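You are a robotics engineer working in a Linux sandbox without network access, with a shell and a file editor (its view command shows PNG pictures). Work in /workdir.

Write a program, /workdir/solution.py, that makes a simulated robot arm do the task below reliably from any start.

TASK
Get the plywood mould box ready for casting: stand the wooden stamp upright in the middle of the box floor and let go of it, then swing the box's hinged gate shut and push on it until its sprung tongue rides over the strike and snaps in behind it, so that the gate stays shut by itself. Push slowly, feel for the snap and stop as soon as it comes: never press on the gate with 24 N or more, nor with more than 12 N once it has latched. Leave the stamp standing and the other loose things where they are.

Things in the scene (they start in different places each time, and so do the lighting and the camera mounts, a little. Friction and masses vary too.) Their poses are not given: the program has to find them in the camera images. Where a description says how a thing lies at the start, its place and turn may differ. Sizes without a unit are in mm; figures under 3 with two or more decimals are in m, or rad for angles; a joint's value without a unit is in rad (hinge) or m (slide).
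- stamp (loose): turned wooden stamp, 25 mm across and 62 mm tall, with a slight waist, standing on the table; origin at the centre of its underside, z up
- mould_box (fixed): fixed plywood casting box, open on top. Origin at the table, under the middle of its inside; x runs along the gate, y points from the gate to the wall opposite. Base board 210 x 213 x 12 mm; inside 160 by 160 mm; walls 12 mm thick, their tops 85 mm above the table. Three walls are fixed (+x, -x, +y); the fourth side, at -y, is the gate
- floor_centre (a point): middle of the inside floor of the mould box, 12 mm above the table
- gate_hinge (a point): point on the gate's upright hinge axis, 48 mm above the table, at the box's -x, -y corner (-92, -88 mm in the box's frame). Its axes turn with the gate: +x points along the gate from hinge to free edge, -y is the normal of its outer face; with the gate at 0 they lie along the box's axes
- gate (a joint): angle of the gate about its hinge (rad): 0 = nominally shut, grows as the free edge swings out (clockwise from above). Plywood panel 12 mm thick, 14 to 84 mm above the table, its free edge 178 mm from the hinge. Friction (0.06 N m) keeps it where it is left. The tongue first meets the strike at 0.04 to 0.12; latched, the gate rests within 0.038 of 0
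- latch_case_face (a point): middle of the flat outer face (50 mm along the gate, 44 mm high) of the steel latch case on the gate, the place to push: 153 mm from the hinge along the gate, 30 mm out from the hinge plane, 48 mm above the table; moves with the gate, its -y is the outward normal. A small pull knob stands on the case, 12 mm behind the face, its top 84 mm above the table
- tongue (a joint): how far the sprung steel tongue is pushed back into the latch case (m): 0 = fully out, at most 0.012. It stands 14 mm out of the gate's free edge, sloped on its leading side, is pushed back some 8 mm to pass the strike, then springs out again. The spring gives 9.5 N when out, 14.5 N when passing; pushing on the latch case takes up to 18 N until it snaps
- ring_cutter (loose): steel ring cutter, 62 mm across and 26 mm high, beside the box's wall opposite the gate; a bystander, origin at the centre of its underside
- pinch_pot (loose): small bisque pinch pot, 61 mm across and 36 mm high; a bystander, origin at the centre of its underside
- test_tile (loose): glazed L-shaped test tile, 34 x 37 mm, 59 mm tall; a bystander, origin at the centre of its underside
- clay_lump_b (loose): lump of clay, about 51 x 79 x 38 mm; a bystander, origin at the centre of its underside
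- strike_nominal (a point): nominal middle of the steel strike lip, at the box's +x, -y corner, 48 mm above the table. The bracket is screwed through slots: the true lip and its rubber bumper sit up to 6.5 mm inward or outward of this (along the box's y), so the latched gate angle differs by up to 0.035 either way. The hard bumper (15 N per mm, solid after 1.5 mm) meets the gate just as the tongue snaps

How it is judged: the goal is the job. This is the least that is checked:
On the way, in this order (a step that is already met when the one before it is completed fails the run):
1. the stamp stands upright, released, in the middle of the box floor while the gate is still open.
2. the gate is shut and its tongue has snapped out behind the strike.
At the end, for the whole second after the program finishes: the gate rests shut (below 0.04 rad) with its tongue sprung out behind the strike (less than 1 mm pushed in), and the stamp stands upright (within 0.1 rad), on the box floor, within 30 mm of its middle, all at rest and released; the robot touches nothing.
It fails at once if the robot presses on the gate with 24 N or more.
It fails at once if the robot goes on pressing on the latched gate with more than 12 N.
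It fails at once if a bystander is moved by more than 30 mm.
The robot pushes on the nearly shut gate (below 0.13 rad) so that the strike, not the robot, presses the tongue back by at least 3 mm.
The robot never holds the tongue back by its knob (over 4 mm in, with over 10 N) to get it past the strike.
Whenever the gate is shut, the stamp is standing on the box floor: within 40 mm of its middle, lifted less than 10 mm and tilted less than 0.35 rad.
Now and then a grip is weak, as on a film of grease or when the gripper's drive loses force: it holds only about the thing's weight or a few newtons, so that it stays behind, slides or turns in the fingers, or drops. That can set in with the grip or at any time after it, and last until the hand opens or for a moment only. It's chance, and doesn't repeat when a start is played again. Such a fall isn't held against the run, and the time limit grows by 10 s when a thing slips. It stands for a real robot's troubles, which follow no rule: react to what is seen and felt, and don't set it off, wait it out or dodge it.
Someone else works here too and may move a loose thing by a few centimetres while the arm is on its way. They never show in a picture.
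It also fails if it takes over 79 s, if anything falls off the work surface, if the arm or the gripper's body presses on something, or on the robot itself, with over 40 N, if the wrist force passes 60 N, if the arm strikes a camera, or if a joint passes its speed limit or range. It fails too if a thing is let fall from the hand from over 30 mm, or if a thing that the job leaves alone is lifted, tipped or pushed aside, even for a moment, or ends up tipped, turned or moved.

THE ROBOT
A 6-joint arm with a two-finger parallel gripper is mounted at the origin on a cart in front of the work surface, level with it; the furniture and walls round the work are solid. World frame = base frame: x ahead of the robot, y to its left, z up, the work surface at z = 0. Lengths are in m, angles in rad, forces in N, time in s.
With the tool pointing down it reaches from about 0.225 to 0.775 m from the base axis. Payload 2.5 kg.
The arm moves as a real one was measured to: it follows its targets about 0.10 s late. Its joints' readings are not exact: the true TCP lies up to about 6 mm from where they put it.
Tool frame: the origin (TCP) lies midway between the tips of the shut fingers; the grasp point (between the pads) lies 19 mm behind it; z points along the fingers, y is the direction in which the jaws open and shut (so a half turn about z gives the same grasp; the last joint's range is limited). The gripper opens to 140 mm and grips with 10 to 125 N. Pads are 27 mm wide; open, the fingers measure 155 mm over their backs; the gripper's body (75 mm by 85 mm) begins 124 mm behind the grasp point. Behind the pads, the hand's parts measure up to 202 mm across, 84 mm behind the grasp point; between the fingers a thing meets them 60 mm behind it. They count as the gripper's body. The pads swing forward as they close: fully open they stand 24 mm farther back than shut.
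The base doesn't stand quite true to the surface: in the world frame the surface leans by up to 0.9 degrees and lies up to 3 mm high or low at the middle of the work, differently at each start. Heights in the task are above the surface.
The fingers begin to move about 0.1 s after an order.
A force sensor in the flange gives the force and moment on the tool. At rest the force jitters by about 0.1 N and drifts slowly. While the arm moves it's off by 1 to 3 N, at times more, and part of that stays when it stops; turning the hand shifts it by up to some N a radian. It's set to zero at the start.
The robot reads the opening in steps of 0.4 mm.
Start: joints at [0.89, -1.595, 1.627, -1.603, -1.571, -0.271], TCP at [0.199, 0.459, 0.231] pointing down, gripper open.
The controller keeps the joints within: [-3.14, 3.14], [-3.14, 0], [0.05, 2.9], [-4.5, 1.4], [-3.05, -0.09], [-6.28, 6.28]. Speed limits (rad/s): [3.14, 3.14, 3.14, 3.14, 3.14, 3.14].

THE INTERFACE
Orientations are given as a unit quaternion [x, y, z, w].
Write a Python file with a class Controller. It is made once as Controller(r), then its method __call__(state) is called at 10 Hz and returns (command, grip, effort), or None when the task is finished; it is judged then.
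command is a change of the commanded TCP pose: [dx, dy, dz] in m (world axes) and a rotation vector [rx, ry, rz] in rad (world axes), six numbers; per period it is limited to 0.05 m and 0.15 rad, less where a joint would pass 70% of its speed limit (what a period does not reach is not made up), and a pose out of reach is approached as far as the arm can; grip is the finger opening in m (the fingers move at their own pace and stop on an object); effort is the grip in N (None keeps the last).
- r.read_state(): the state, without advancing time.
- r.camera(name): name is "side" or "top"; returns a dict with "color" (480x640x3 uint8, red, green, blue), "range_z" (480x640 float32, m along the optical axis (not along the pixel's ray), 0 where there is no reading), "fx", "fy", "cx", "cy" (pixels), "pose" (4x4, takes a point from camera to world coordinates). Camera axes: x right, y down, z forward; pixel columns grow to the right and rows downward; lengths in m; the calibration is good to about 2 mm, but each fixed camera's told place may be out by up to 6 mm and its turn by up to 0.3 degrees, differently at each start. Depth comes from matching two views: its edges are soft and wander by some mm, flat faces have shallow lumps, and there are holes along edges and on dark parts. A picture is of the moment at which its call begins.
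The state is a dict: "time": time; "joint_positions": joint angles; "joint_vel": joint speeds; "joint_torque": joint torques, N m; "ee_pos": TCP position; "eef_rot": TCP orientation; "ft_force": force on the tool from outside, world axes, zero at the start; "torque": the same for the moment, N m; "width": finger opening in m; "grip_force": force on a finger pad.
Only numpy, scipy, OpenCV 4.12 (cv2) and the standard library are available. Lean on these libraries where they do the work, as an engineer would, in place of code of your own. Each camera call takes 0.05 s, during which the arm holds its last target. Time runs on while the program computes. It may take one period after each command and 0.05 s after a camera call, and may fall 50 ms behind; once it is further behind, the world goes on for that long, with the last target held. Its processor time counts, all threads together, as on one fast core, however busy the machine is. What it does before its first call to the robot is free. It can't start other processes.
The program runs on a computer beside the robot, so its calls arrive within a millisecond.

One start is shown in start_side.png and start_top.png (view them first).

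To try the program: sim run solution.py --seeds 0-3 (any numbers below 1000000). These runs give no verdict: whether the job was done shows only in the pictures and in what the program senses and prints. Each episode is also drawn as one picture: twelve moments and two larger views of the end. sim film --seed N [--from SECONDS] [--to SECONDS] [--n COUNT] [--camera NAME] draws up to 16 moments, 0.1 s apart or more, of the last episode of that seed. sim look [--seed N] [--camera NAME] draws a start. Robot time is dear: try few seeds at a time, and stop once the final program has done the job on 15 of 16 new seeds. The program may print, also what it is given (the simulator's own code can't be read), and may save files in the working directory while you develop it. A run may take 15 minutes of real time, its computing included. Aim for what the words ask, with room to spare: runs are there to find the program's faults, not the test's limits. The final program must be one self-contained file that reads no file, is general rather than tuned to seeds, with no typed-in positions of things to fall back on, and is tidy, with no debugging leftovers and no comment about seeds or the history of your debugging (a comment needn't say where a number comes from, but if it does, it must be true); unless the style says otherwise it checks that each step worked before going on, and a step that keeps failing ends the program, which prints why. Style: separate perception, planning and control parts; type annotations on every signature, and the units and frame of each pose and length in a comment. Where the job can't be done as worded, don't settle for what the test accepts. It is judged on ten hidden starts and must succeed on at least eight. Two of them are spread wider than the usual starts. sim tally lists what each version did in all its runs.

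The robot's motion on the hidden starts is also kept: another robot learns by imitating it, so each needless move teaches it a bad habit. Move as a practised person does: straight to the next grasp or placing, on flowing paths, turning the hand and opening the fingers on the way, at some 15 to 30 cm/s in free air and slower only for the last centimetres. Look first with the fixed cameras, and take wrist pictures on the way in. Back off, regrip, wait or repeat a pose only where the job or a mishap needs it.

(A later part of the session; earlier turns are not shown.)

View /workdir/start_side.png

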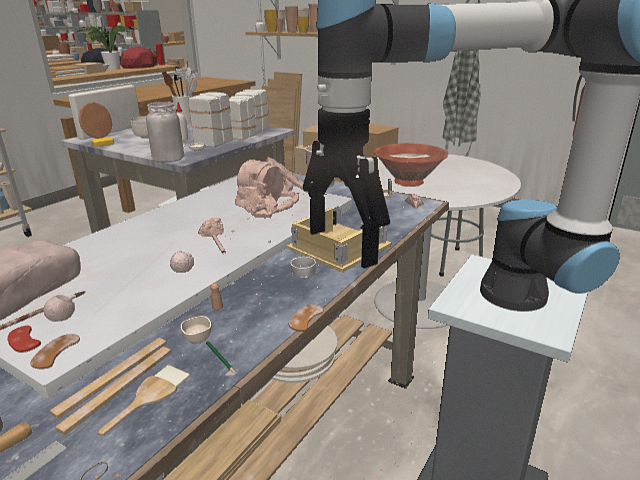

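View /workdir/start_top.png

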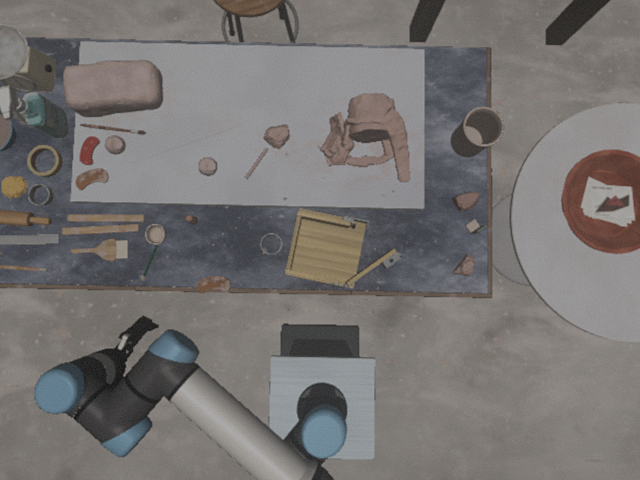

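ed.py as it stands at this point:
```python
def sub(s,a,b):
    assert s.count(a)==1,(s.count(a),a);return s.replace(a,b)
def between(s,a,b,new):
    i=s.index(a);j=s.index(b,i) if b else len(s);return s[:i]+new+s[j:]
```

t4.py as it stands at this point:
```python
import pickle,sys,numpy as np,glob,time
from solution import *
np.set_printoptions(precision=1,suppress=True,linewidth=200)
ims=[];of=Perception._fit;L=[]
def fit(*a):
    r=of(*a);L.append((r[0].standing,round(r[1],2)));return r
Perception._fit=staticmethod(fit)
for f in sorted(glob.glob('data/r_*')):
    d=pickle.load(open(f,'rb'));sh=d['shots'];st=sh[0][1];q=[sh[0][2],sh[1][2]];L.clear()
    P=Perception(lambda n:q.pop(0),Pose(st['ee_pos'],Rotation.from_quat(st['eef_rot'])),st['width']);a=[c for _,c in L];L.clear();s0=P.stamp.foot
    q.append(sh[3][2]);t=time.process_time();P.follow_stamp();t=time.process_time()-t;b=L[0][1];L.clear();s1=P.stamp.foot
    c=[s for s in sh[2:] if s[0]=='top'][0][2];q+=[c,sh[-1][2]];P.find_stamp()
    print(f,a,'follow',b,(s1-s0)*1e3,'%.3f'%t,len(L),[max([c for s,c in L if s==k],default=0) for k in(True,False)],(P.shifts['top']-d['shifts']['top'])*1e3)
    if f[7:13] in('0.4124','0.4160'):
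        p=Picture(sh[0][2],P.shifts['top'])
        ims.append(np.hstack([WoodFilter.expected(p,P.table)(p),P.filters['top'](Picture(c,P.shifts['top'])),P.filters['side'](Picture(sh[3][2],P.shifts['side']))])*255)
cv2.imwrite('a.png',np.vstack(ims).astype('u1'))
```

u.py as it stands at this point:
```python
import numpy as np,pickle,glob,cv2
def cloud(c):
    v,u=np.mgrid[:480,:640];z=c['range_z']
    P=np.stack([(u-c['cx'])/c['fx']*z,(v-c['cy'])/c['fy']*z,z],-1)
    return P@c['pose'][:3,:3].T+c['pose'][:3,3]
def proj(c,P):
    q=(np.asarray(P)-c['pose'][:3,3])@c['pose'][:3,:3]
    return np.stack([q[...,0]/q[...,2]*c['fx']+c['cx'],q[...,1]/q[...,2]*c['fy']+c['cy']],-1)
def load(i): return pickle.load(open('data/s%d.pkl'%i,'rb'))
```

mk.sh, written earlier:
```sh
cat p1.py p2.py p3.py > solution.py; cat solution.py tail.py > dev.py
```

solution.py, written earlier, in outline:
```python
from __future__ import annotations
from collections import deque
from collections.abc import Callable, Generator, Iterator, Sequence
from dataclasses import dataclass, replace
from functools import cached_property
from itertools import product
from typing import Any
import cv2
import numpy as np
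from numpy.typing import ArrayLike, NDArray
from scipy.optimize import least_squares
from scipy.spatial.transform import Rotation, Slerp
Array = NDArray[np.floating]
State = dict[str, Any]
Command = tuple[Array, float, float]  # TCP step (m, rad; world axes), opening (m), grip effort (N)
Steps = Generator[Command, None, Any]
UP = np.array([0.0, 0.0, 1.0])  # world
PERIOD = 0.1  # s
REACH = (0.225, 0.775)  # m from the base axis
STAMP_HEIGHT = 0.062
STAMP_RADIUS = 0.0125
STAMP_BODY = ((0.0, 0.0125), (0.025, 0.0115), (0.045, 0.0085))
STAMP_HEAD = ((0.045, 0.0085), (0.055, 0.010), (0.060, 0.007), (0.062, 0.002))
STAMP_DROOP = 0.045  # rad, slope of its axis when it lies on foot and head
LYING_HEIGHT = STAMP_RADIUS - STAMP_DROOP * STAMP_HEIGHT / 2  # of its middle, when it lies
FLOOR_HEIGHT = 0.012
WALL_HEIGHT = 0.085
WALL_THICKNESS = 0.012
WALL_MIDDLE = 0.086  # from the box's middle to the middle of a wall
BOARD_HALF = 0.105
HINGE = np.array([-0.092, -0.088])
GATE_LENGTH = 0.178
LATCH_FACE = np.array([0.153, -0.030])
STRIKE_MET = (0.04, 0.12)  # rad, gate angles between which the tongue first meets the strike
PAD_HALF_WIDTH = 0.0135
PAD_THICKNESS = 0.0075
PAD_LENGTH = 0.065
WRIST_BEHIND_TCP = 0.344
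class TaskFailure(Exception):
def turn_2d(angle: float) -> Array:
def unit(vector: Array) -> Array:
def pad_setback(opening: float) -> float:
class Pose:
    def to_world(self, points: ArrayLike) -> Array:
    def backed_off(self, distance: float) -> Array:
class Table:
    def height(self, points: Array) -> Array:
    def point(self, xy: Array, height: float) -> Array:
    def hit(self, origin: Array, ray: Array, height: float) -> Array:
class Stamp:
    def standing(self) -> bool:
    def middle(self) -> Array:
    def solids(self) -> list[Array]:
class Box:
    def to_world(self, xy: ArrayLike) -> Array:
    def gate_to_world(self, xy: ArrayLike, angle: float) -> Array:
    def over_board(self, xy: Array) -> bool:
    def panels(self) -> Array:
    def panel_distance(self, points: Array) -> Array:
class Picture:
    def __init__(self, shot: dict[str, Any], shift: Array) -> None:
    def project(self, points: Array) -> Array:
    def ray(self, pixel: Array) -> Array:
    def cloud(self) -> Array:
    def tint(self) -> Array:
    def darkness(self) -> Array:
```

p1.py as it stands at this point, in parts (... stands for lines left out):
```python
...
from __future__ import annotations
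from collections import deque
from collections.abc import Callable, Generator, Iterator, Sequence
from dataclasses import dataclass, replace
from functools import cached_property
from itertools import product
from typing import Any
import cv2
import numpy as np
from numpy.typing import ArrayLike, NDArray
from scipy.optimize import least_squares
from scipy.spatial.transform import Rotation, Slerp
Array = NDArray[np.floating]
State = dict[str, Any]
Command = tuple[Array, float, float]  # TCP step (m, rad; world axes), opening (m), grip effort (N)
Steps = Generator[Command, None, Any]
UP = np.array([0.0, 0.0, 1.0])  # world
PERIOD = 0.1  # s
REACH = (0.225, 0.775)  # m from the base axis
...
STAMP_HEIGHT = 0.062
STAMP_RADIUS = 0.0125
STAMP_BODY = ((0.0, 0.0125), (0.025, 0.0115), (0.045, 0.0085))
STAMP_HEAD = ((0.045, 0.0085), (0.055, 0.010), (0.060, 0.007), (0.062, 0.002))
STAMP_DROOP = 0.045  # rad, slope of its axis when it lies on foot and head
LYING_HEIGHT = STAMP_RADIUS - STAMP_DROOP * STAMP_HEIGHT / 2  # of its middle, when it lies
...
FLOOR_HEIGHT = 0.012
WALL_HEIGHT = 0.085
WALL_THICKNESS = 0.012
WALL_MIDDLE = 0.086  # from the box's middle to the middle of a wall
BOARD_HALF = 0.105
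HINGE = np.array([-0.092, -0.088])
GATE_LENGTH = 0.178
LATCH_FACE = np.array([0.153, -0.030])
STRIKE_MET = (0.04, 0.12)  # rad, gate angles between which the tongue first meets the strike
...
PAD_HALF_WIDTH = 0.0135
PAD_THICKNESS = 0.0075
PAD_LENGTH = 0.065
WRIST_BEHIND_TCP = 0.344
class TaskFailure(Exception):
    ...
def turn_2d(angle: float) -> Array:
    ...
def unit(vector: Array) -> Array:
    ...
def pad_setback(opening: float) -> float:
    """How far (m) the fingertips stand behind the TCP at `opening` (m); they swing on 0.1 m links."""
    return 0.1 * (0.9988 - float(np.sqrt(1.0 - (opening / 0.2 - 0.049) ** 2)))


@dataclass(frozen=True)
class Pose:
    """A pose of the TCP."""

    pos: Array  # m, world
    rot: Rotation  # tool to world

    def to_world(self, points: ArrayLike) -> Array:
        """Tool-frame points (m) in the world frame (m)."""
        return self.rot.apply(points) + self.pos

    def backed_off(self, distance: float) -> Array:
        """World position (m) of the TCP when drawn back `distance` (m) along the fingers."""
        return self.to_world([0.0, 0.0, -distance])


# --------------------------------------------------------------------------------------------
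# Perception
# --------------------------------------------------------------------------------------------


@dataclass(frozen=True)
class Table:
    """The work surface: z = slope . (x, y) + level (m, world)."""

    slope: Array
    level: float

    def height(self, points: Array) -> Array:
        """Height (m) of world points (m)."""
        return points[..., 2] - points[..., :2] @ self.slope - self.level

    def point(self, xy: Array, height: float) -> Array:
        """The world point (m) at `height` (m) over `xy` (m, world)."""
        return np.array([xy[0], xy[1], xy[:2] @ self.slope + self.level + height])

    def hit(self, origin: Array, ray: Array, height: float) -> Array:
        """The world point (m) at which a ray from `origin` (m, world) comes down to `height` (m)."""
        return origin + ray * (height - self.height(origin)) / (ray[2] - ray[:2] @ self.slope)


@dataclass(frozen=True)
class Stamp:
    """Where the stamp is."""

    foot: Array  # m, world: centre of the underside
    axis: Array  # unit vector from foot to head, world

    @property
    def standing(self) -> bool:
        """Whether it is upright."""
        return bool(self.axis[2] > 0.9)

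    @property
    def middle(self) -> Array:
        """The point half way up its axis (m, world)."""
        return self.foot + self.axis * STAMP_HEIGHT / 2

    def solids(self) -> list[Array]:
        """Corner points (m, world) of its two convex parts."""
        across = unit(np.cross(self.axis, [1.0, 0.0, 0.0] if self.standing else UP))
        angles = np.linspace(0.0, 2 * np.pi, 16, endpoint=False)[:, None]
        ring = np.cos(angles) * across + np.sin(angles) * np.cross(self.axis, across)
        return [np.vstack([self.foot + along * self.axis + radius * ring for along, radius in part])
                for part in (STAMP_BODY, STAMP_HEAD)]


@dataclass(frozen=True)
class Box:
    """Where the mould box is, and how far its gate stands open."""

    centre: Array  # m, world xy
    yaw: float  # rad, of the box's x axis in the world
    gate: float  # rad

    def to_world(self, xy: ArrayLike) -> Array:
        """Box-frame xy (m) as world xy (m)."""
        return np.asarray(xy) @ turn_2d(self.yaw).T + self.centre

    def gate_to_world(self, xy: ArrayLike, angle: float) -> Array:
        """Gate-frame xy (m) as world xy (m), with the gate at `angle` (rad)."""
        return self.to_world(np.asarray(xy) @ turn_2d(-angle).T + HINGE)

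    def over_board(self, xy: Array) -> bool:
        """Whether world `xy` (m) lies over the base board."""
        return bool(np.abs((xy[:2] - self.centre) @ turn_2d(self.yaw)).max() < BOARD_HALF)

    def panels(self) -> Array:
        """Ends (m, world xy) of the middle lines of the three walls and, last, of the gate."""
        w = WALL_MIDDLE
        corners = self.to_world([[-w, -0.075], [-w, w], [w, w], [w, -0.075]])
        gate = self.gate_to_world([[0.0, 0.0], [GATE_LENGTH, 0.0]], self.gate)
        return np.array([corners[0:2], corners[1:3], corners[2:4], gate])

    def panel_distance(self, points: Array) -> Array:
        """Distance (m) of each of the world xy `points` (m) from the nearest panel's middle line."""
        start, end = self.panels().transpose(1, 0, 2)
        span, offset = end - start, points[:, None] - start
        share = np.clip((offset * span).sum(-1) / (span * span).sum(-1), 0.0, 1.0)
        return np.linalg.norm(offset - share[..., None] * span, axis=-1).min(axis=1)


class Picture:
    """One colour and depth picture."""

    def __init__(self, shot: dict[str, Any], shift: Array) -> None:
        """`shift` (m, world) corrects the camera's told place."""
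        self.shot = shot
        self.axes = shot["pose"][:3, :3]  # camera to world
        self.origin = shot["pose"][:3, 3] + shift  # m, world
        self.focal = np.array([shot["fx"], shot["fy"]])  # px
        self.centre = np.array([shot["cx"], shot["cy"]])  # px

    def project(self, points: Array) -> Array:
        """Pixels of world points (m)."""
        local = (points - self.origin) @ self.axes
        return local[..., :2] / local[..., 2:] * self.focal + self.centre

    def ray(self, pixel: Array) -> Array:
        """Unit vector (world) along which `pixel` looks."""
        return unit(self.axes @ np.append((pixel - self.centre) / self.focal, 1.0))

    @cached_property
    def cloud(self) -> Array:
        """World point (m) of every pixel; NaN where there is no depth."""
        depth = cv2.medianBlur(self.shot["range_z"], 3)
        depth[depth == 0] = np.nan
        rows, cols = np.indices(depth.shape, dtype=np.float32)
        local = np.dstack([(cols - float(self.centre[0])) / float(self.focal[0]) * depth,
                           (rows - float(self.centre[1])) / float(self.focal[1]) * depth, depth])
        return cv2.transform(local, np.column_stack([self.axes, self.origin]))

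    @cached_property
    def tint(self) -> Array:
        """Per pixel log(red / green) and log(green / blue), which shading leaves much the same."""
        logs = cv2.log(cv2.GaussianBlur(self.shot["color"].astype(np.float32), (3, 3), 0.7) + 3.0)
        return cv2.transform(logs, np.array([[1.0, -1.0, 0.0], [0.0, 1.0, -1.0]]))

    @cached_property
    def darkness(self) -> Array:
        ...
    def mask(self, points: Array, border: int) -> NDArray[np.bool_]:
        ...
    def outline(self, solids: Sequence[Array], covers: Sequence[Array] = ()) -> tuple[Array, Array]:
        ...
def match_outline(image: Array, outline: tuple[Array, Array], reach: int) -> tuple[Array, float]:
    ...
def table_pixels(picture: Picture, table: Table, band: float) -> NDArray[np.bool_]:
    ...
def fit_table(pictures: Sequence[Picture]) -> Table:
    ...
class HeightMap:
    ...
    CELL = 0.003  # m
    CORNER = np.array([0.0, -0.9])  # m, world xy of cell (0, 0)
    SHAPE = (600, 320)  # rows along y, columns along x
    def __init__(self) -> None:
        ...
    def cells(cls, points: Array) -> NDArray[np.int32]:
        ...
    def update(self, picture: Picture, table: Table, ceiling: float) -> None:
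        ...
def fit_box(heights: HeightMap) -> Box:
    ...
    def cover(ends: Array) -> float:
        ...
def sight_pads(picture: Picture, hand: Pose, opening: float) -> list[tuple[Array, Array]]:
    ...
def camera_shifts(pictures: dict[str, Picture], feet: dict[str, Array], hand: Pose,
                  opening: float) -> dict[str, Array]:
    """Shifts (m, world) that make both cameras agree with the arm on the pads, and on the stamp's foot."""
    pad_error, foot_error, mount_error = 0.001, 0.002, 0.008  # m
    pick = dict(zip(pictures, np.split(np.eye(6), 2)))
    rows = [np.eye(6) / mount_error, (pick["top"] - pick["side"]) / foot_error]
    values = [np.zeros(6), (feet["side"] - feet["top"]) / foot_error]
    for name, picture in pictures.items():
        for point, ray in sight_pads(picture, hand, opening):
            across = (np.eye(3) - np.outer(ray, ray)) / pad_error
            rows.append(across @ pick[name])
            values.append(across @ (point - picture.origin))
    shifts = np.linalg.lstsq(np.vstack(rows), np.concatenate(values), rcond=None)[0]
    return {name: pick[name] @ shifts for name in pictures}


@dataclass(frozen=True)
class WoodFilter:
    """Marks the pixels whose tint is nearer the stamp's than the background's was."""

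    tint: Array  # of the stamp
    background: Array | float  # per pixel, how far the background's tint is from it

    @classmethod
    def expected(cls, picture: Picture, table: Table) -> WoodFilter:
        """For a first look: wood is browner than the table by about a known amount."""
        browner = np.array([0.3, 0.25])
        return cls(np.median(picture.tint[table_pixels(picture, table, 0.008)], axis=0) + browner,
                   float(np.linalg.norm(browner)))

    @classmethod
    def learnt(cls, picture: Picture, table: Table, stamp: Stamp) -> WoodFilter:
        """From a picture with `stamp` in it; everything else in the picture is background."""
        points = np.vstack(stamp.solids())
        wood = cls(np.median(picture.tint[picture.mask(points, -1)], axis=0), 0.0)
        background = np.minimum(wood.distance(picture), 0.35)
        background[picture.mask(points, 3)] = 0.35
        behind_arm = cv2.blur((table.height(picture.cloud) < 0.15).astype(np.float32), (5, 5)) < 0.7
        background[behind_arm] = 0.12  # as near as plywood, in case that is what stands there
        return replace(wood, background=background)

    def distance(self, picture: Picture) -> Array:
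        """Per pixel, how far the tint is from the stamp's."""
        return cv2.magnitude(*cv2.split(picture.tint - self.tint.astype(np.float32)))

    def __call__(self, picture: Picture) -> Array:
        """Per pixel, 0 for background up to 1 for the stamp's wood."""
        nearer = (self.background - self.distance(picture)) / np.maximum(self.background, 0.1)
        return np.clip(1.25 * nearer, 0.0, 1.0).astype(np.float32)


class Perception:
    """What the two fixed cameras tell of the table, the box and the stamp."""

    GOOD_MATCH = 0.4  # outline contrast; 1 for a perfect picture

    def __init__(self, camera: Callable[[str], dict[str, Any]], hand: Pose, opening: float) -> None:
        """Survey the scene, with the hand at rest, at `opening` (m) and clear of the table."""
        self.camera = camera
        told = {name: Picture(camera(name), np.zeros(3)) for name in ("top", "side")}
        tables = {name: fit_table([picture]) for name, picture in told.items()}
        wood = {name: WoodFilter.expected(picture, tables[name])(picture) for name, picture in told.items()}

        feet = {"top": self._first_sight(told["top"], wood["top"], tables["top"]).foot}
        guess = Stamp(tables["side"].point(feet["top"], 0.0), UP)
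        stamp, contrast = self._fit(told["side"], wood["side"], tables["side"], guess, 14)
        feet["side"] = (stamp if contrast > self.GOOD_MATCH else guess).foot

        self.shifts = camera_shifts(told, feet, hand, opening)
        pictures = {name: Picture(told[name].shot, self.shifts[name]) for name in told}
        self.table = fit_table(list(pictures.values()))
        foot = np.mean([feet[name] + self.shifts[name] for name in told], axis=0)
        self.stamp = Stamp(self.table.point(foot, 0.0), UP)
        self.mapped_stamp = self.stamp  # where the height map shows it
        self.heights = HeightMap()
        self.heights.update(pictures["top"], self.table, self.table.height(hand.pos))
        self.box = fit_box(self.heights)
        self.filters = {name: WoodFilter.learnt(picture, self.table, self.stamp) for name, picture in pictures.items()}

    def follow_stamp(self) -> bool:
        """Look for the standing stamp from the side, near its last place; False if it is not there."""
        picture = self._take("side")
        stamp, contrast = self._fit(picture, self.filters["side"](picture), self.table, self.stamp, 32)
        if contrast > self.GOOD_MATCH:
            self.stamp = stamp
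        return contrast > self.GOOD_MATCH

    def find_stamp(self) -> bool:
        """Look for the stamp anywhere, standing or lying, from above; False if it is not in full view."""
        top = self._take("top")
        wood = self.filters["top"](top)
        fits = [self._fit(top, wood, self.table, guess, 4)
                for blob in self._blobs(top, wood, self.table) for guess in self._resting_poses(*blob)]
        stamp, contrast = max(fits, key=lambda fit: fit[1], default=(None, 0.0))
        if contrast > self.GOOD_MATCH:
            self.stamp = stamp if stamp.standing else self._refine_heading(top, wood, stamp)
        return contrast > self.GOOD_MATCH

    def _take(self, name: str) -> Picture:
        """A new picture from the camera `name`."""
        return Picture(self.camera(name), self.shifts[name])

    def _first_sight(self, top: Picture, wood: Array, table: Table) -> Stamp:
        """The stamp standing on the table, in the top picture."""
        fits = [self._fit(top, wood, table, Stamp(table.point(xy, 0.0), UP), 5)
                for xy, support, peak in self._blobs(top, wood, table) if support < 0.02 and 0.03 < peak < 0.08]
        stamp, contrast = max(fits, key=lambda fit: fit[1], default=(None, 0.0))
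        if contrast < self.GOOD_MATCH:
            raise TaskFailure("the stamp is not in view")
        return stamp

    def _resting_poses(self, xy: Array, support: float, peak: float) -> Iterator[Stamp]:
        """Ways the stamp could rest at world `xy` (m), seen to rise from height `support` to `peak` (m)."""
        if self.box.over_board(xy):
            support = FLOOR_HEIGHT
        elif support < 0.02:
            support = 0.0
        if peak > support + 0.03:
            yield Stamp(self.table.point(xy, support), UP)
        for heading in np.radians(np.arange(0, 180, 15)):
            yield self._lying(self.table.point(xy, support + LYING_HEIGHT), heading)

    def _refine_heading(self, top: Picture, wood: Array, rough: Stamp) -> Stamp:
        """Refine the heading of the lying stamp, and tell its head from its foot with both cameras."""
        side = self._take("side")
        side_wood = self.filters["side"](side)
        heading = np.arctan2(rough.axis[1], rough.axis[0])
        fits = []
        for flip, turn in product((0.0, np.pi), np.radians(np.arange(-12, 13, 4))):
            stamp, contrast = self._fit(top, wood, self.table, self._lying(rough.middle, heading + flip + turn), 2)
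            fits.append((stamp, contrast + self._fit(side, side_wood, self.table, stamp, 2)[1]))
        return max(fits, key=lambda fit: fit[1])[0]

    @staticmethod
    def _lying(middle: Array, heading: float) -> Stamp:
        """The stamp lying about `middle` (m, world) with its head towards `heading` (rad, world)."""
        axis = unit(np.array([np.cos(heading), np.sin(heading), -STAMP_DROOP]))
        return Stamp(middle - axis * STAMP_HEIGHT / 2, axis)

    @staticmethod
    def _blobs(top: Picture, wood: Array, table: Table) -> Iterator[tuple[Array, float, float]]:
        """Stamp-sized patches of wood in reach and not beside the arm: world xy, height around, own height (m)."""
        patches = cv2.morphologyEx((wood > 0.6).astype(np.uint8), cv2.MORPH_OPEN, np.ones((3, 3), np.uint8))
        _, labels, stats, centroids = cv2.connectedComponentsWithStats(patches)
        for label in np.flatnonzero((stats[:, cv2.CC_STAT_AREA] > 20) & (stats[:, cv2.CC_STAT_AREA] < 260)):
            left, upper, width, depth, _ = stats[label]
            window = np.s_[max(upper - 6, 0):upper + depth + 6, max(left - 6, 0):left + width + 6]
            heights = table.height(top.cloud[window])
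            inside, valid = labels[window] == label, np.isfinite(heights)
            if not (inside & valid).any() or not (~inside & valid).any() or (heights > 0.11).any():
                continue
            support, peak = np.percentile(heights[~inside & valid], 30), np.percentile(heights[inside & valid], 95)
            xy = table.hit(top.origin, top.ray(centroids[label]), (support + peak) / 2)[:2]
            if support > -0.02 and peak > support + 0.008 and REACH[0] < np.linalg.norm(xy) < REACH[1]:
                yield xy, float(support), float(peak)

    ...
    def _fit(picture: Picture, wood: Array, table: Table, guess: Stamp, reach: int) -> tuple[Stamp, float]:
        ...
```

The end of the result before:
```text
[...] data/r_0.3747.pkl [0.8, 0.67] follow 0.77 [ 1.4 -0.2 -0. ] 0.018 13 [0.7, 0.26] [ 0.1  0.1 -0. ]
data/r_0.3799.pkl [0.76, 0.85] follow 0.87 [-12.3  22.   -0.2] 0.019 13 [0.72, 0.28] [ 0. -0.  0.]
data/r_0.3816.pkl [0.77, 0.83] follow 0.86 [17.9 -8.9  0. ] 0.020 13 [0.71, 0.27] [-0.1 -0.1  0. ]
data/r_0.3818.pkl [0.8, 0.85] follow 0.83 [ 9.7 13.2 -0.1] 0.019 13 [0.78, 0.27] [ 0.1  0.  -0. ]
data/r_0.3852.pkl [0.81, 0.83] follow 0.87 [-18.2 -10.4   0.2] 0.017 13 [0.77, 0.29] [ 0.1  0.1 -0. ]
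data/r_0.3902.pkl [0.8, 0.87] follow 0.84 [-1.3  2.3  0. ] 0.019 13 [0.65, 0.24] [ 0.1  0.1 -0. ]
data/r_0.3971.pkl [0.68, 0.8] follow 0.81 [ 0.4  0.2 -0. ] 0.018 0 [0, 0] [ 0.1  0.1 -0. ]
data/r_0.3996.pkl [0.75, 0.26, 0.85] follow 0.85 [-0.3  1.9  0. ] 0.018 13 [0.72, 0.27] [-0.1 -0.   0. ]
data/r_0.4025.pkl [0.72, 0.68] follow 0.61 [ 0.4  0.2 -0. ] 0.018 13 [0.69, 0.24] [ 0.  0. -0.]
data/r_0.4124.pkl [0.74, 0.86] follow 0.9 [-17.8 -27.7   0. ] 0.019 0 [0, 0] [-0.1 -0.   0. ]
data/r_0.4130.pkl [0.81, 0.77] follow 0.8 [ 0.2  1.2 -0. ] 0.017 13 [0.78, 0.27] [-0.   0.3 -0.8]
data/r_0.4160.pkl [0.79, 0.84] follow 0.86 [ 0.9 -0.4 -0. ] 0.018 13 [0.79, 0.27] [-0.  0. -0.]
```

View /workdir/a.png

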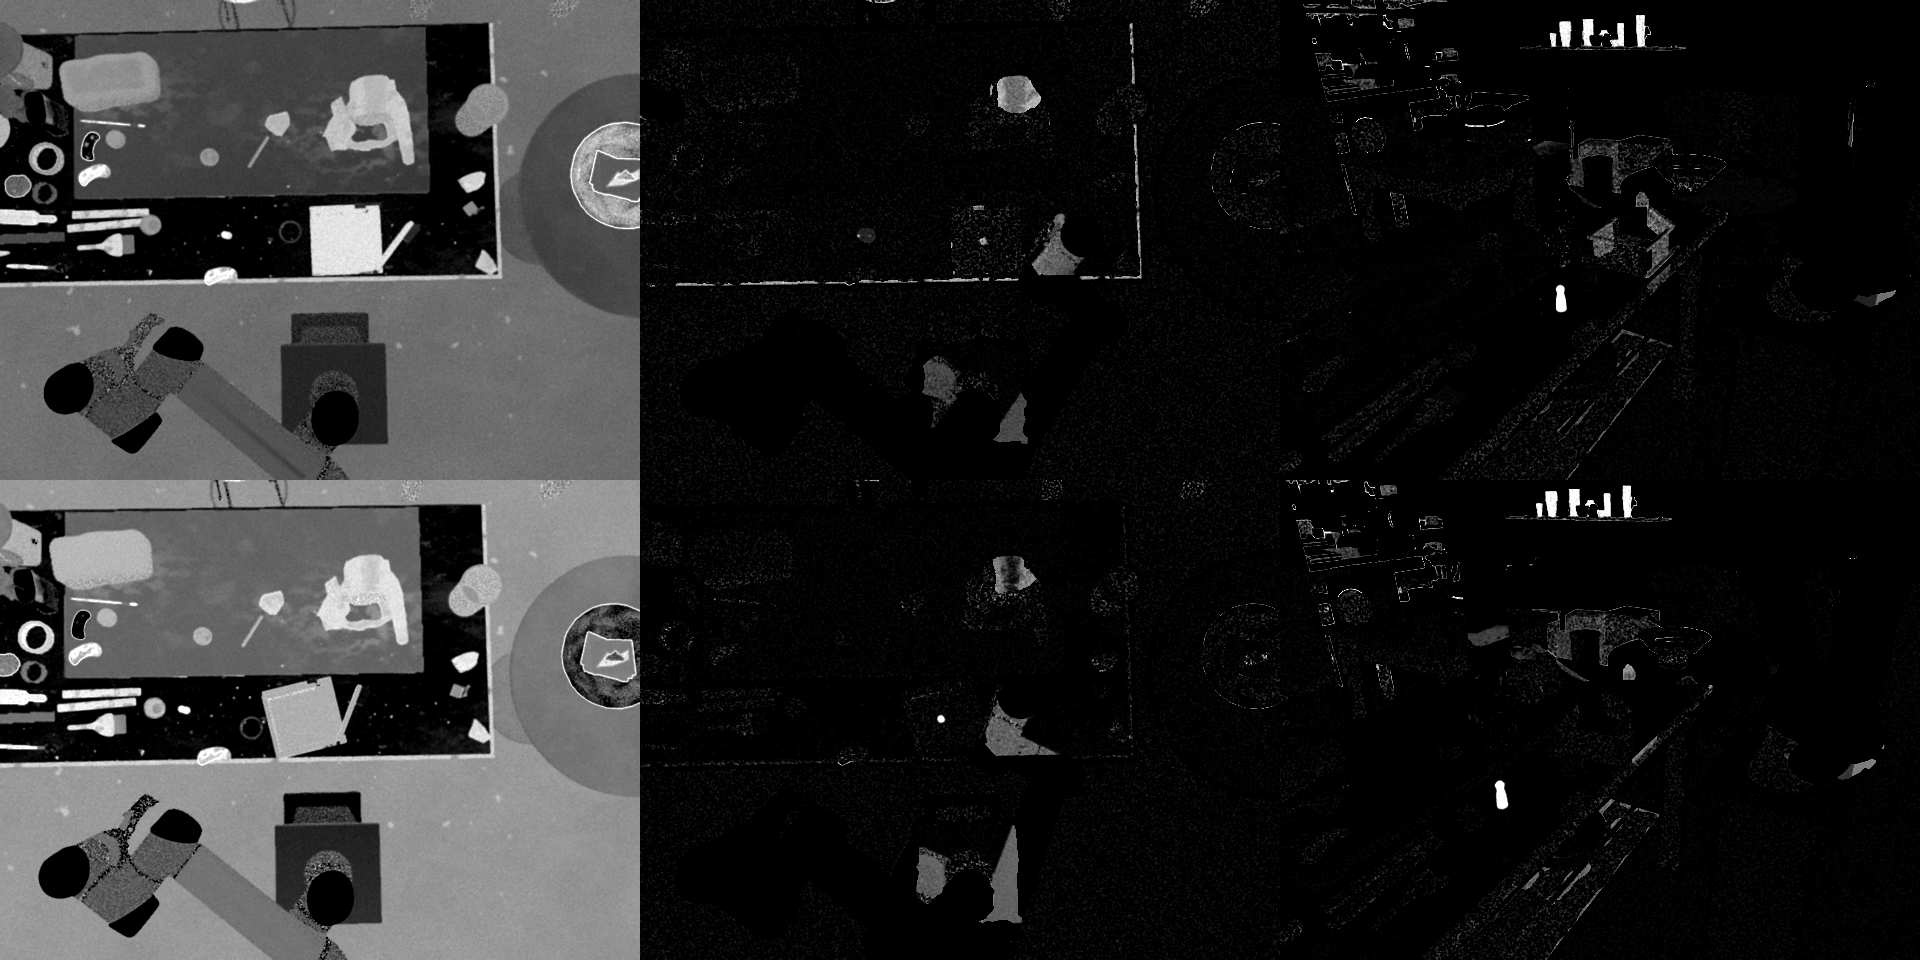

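```bash
cd /workdir; python3 - <<'E'
from ed import *
s=open('p1.py').read()
s=between(s,"    def tint(","    @cached_property\n    def darkness",'''    def redness(self) -> Array:
        """A colour ratio, little changed by shading: high on the stamp, low on table and plywood."""
        logs = cv2.log(cv2.GaussianBlur(self.shot["color"].astype(np.float32), (3, 3), 0.7) + 6.0)
        return cv2.transform(logs, np.array([[1.0, -1.5, 0.5]]))

''')
s=between(s,"class WoodFilter:","class Perception:",'''class WoodFilter:
    """Marks the pixels whose redness has risen from the background's towards the stamp's."""

    wood: float  # redness of the stamp
    background: Array | float  # redness without it, per pixel or overall

    @classmethod
    def expected(cls, picture: Picture, table: Table) -> WoodFilter:
        """For a first look: the stamp is redder than the table by about a known amount."""
        bare = float(np.median(picture.redness[table_pixels(picture, table, 0.008)]))
        return cls(bare + 0.12, bare)

    @classmethod
    def learnt(cls, picture: Picture, table: Table, stamp: Stamp) -> WoodFilter:
        """From a picture with `stamp` in it: all else is background, but for what the arm hides."""
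        points = np.vstack(stamp.solids())
        arm = (table.height(picture.cloud) > 0.15).astype(np.uint8)
        hidden = picture.mask(points, 3) | (cv2.dilate(arm, np.ones((7, 7), np.uint8)) > 0)
        background = np.where(hidden, cls.expected(picture, table).background + 0.02, picture.redness)
        return cls(float(np.median(picture.redness[picture.mask(points, -1)])), background)

    def __call__(self, picture: Picture) -> Array:
        """Per pixel, 0 for background up to 1 for the stamp's wood."""
        rise = (picture.redness - self.background) / np.maximum(0.85 * (self.wood - self.background), 0.05)
        return np.clip(rise, 0.0, 1.0).astype(np.float32)


''')
open('p1.py','w').write(s)
E
sh mk.sh; OMP_NUM_THREADS=1 python3 t4.py
```

View /workdir/a.png

```text
data/r_0.3659.pkl [0.75, 0.83] follow 0.89 [0.8 0.5 0. ] 0.014 13 [0.8, 0.29] [ 0.1  0.1 -0. ]
data/r_0.3670.pkl [0.76, 0.82] follow 0.88 [1.7 0.1 0. ] 0.019 13 [0.75, 0.28] [ 0. -0.  0.]
data/r_0.3686.pkl [0.78, 0.81] follow 0.85 [1.5 1.  0. ] 0.015 13 [0.79, 0.28] [-0.  0. -0.]
data/r_0.3747.pkl [0.71, 0.8] follow 0.86 [0.4 0.2 0. ] 0.017 13 [0.78, 0.28] [ 0.  -0.2  0.3]
data/r_0.3799.pkl [0.75, 0.84] follow 0.85 [-12.3  22.   -0.2] 0.015 13 [0.74, 0.28] [-0.1 -0.1  0. ]
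data/r_0.3816.pkl [0.74, 0.8] follow 0.85 [17.5 -9.1  0. ] 0.015 13 [0.78, 0.29] [-0.1 -0.   0. ]
data/r_0.3818.pkl [0.69, 0.82] follow 0.82 [ 8.9 13.6 -0.1] 0.015 13 [0.82, 0.28] [ 0. -0.  0.]
data/r_0.3852.pkl [0.76, 0.84] follow 0.86 [-18.6 -10.6   0.2] 0.015 13 [0.78, 0.29] [ 0.  -0.2  0.4]
data/r_0.3902.pkl [0.74, 0.82] follow 0.88 [0.4 0.3 0. ] 0.015 13 [0.74, 0.27] [ 0.1  0.1 -0. ]
data/r_0.3971.pkl [0.71, 0.84] follow 0.88 [ 0. -0.  0.] 0.015 13 [0.77, 0.29] [ 0. -0.  0.]
data/r_0.3996.pkl [0.76, 0.83] follow 0.87 [0.3 1.2 0. ] 0.015 13 [0.78, 0.28] [ 0. -0.  0.]
data/r_0.4025.pkl [0.81, 0.81] follow 0.89 [ 0.4  0.2 -0. ] 0.015 13 [0.77, 0.28] [ 0.1  0.1 -0.1]
data/r_0.4124.pkl [0.73, 0.83] follow 0.86 [-17.8 -27.7   0. ] 0.015 13 [0.74, 0.29] [-0.1 -0.   0. ]
data/r_0.4130.pkl [0.75, 0.87] follow 0.9 [ 1.2  0.8 -0. ] 0.014 13 [0.79, 0.27] [-0. -0.  0.]
data/r_0.4160.pkl [0.18, 0.75, 0.83] follow 0.86 [ 1.3 -0.2 -0. ] 0.016 13 [0.78, 0.27] [-0.  0. -0.]
```

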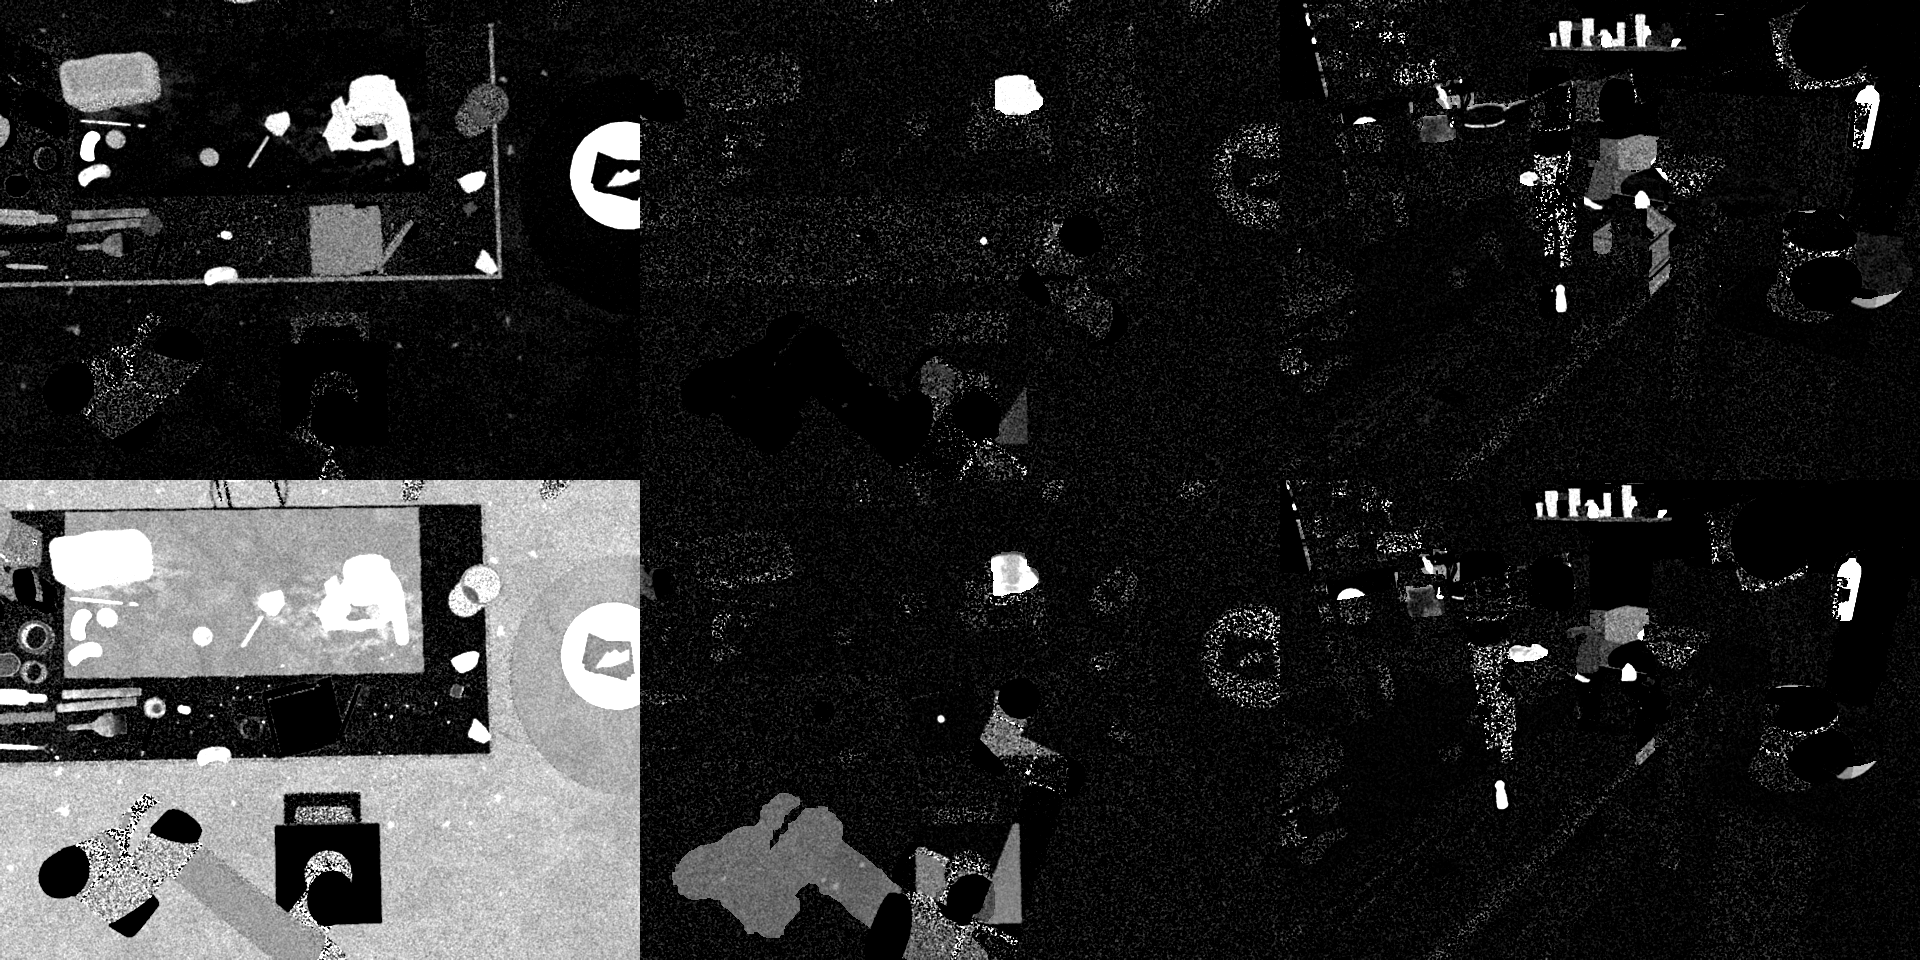

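```bash
cd /workdir; python3 - <<'E'
from ed import *
s=open('p1.py').read()
s=between(s,"        fits = [self._fit(top, wood, table, Stamp(","        stamp, contrast = max(fits",'''        heights = np.nan_to_num(table.height(top.cloud)).clip(0.0, None).astype(np.float32)
        slender = cv2.morphologyEx(heights, cv2.MORPH_TOPHAT, np.ones((15, 15), np.uint8)) > 0.02
        fits = [self._fit(top, wood, table, Stamp(table.point(xy, 0.0), UP), 5)
                for xy, support, peak in self._blobs(top, slender & (wood > 0.4), table)
                if support < 0.02 and 0.03 < peak < 0.08]
''')
s=sub(s,"self._blobs(top, wood, self.table)","self._blobs(top, wood > 0.6, self.table)")
s=sub(s,"def _blobs(top: Picture, wood: Array, table","def _blobs(top: Picture, mask: NDArray[np.bool_], table")
s=sub(s,"(wood > 0.6).astype(np.uint8)","mask.astype(np.uint8)")
s=sub(s,"Stamp-sized patches of wood in reach","Stamp-sized patches of `mask` in reach")
s=sub(s,"stats[:, cv2.CC_STAT_AREA] > 20","stats[:, cv2.CC_STAT_AREA] > 12")
open('p1.py','w').write(s)
E
sh mk.sh; OMP_NUM_THREADS=1 python3 t4.py | cut -c1-100
cat > t5.py <<'E'
from u import load
import time,sys
from solution import *
d=load(int(sys.argv[1]));st=d['st'];hand=Pose(st['ee_pos'],Rotation.from_quat(st['eef_rot']))
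P=Perception(lambda n:d[n][0],hand,st['width']);h=Pose(np.array([.47,.15,.14]),hand.rot);b=P.box
places=[('table',np.array([.47,.38]),0),('table2',np.array([.38,.25]),0),('slab side',np.array([.555,.27]),0),('by wall',b.to_world([-.03,.135]),0)]+[('box%s'%(p,),b.to_world(p),.012) for p in((0,0),(.04,0),(0,.04),(-.04,.04),(0,-.04),(0,.066),(.066,0))]
for nm,xy,sup in places:
    out=[];tm=0
    for hd in range(0,360,30):
        P.stamp=P._lying(P.table.point(xy,sup+LYING_HEIGHT),np.radians(hd)+b.yaw)
        ends=np.array([P.stamp.foot,P.stamp.foot+P.stamp.axis*.062])[:,:2]
        if b.panel_distance(ends).min()<.012: out.append('  .  ');continue
        t=time.process_time()
        try:
            g,r,s=Planner(P).grasp(h);ln=np.degrees(np.arccos(-g.pose.rot.apply(UP)[2]));o='%s%02.0f'%('S' if s else 'r',ln)
            if not s:
                P.stamp=Stamp(r.to_world(g.foot),r.rot.apply(g.axis));o+='+S' if Planner(P).grasp(Pose(r.pos+.1*UP,r.rot))[2] else '+r'
        except TaskFailure: o='FAIL'
        tm=max(tm,time.process_time()-t);out.append(o.ljust(5))
    print(nm.ljust(18),*out,'%.2f'%tm)
E
OMP_NUM_THREADS=1 python3 t5.py 0;OMP_NUM_THREADS=1 python3 t5.py 4
```

```text
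data/r_0.3659.pkl [0.75, 0.27, 0.83] follow 0.88 [ 0.2  1.2 -0. ] 0.014 13 [0.8, 0.29] [ 0. -0.  0.]
data/r_0.3670.pkl [0.37, 0.76, 0.37, 0.82] follow 0.88 [ 1.3 -0.1  0. ] 0.014 13 [0.75, 0.28] [ 0.1 
data/r_0.3686.pkl [0.36, 0.78, 0.8] follow 0.85 [1.5 1.  0. ] 0.015 13 [0.79, 0.28] [-0.1 -0.1  0. ]
data/r_0.3747.pkl [0.13, 0.71, 0.22, 0.17, 0.25, 0.19, 0.81] follow 0.86 [ 1.  -0.4 -0. ] 0.016 13 [
data/r_0.3799.pkl [0.75, 0.34, 0.84] follow 0.85 [-12.3  22.   -0.2] 0.016 13 [0.73, 0.28] [-0.1 -0.
data/r_0.3816.pkl [0.74, 0.27, 0.8] follow 0.85 [16.9 -8.5  0. ] 0.014 13 [0.79, 0.29] [-0.1 -0.   0
data/r_0.3818.pkl [0.69, 0.42, 0.82] follow 0.82 [ 9.7 13.2 -0.1] 0.021 13 [0.82, 0.28] [-0.1  0.1 -
data/r_0.3852.pkl [0.77, 0.27, 0.84] follow 0.86 [-18.6 -10.6   0.2] 0.016 13 [0.78, 0.29] [-0.1 -0.
data/r_0.3902.pkl [0.09, 0.16, 0.15, 0.74, 0.16, 0.27, 0.18, 0.82] follow 0.88 [-0.5  0.7  0. ] 0.01
data/r_0.3971.pkl [0.71, 0.3, 0.84] follow 0.88 [ 0. -0.  0.] 0.020 13 [0.77, 0.29] [ 0. -0.  0.]
data/r_0.3996.pkl [0.77, 0.37, 0.83] follow 0.87 [-0.1  0.9  0. ] 0.015 13 [0.78, 0.28] [-0.1 -0.   
data/r_0.4025.pkl [0.36, 0.81, 0.35, 0.81] follow 0.89 [-0.2  0.9  0. ] 0.018 13 [0.77, 0.28] [ 0.1 
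data/r_0.4124.pkl [0.12, 0.21, 0.12, 0.73, 0.2, 0.27, 0.14, 0.09, 0.11, 0.83] follow 0.86 [-17.8 -27
data/r_0.4130.pkl [0.35, 0.75, 0.87] follow 0.9 [ 0.8  0.5 -0. ] 0.015 13 [0.79, 0.27] [-0.1 -0.1  0
data/r_0.4160.pkl [0.75, 0.25, 0.83] follow 0.86 [ 0.4  0.2 -0. ] 0.016 13 [0.78, 0.27] [ 0.1 -0.1  
table              r00+S r00+r r00+r rnan+S S48   S48   S48   S48   S48   S48   S48   S48   0.08
table2             S48   S48   S48   S48   S48   S48   S48   r00+r r00+r S48   S48   S48   0.06
slab side          r00+S r00+r r00+r rnan+S S48   S56   S48   S48   S56   S48   S48   S48   0.05
by wall            FAIL  S48   S56   S48   S48   S56   FAIL  FAIL  r30+S r00+r r30+r FAIL  0.06
box(0, 0)          r00+S r00+r r00+r rnan+S r15+S r00+S r00+S r00+r r15+r S48   r00+r r00+S 0.08
box(0.04, 0)       r00+S r30+S FAIL  FAIL  FAIL  FAIL  r00+S FAIL  FAIL  FAIL  FAIL  r15+S 0.06
box(0, 0.04)       FAIL  FAIL  r15+S rnan+S r15+S r30+S FAIL  FAIL  FAIL  S48   r30+r FAIL  0.07
box(-0.04, 0.04)   FAIL  FAIL  FAIL  FAIL  FAIL  FAIL  FAIL  FAIL  FAIL  FAIL  S48   S48   0.02
box(0, -0.04)      r00+S r00+r r00+r S48   r00+S r00+S r00+S r00+r r00+r r00+r r15+r r00+S 0.08
box(0, 0.066)      FAIL    .     .     .     .     .   FAIL    .     .     .     .     .   0.02
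box(0.066, 0)        .     .     .   FAIL    .     .     .     .     .   FAIL    .     .   0.02
table              r00+S r00+r r00+r S48   S48   S48   S48   S48   S48   S48   S48   S48   0.05
table2             S48   S48   S48   S48   S48   S48   r00+S r00+S r00+S S48   S48   S48   0.07
slab side          r00+S r00+r r00+r S48   S48   S48   S48   S48   S48   S48   S48   r00+S 0.05
by wall            FAIL  S56   S56   S48   S56   FAIL  FAIL  FAIL  r30+S r00+S r30+S FAIL  0.06
box(0, 0)          r00+S r00+r r00+r r00+r r00+r r00+r r00+S r15+S r00+S S48   r00+S r15+r 0.08
box(0.04, 0)       r00+S r15+r FAIL  FAIL  FAIL  FAIL  r00+S S48   S48   FAIL  FAIL  r15+S 0.07
box(0, 0.04)       FAIL  FAIL  r30+r r00+r r15+r FAIL  FAIL  FAIL  FAIL  S48   FAIL  FAIL  0.06
box(-0.04, 0.04)   FAIL  FAIL  FAIL  FAIL  r30+r FAIL  FAIL  FAIL  FAIL  FAIL  S48   S48   0.06
box(0, -0.04)      r00+S r00+r r15+r S48   r15+r r00+r r00+S r00+S r00+S r00+S r15+r r00+S 0.07
box(0, 0.066)      FAIL    .     .     .     .     .   FAIL    .     .     .     .     .   0.02
box(0.066, 0)        .     .     .   FAIL    .     .     .     .     .   FAIL    .     .   0.02
/workdir/t5.py:15: RuntimeWarning: invalid value encountered in arccos
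  g,r,s=Planner(P).grasp(h);ln=np.degrees(np.arccos(-g.pose.rot.apply(UP)[2]));o='%s%02.0f'%('S' if s else 'r',ln)
```

```bash
cd /workdir; cat > t6.py <<'E'
import pickle
from solution import *
ims=[]
for f in('0.3659','0.4160','0.3818'):
    d=pickle.load(open('data/r_%s.pkl'%f,'rb'));n,st,c=d['shots'][-1];pic=Picture(c,d['shifts'][n]);h=Pose(st['ee_pos'],Rotation.from_quat(st['eef_rot']))
    print(h.rot.inv().apply(unit(h.pos-pic.origin)))
    y,z=np.meshgrid(np.arange(-90,90,.333),np.arange(-230,20,.333))
    px=pic.project(h.to_world(np.c_[0*y.ravel(),y.ravel(),z.ravel()]/1e3)).reshape(*y.shape,2).astype('f4')
    im=cv2.convertScaleAbs(cv2.remap(c['color'][...,::-1].copy(),px,None,cv2.INTER_CUBIC),alpha=1.8)
    for k in range(-80,90,20):cv2.line(im,((k+90)*3,0),((k+90)*3,750),(0,0,255));cv2.putText(im,str(k),((k+90)*3,740),0,.4,(255,0,0))
    for k in range(-220,20,20):cv2.line(im,(0,(k+230)*3),(540,(k+230)*3),(0,0,255));cv2.putText(im,str(k),(0,(k+230)*3),0,.4,(255,0,0))
    ims.append(im)
cv2.imwrite('a.png',np.hstack(ims))
E
python3 t6.py
```

View /workdir/a.png

```text
[-0.89638852  0.27769826  0.34550152]
[-0.88920974  0.23870083  0.39029213]
[-0.87958956  0.30529811  0.36484966]
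```

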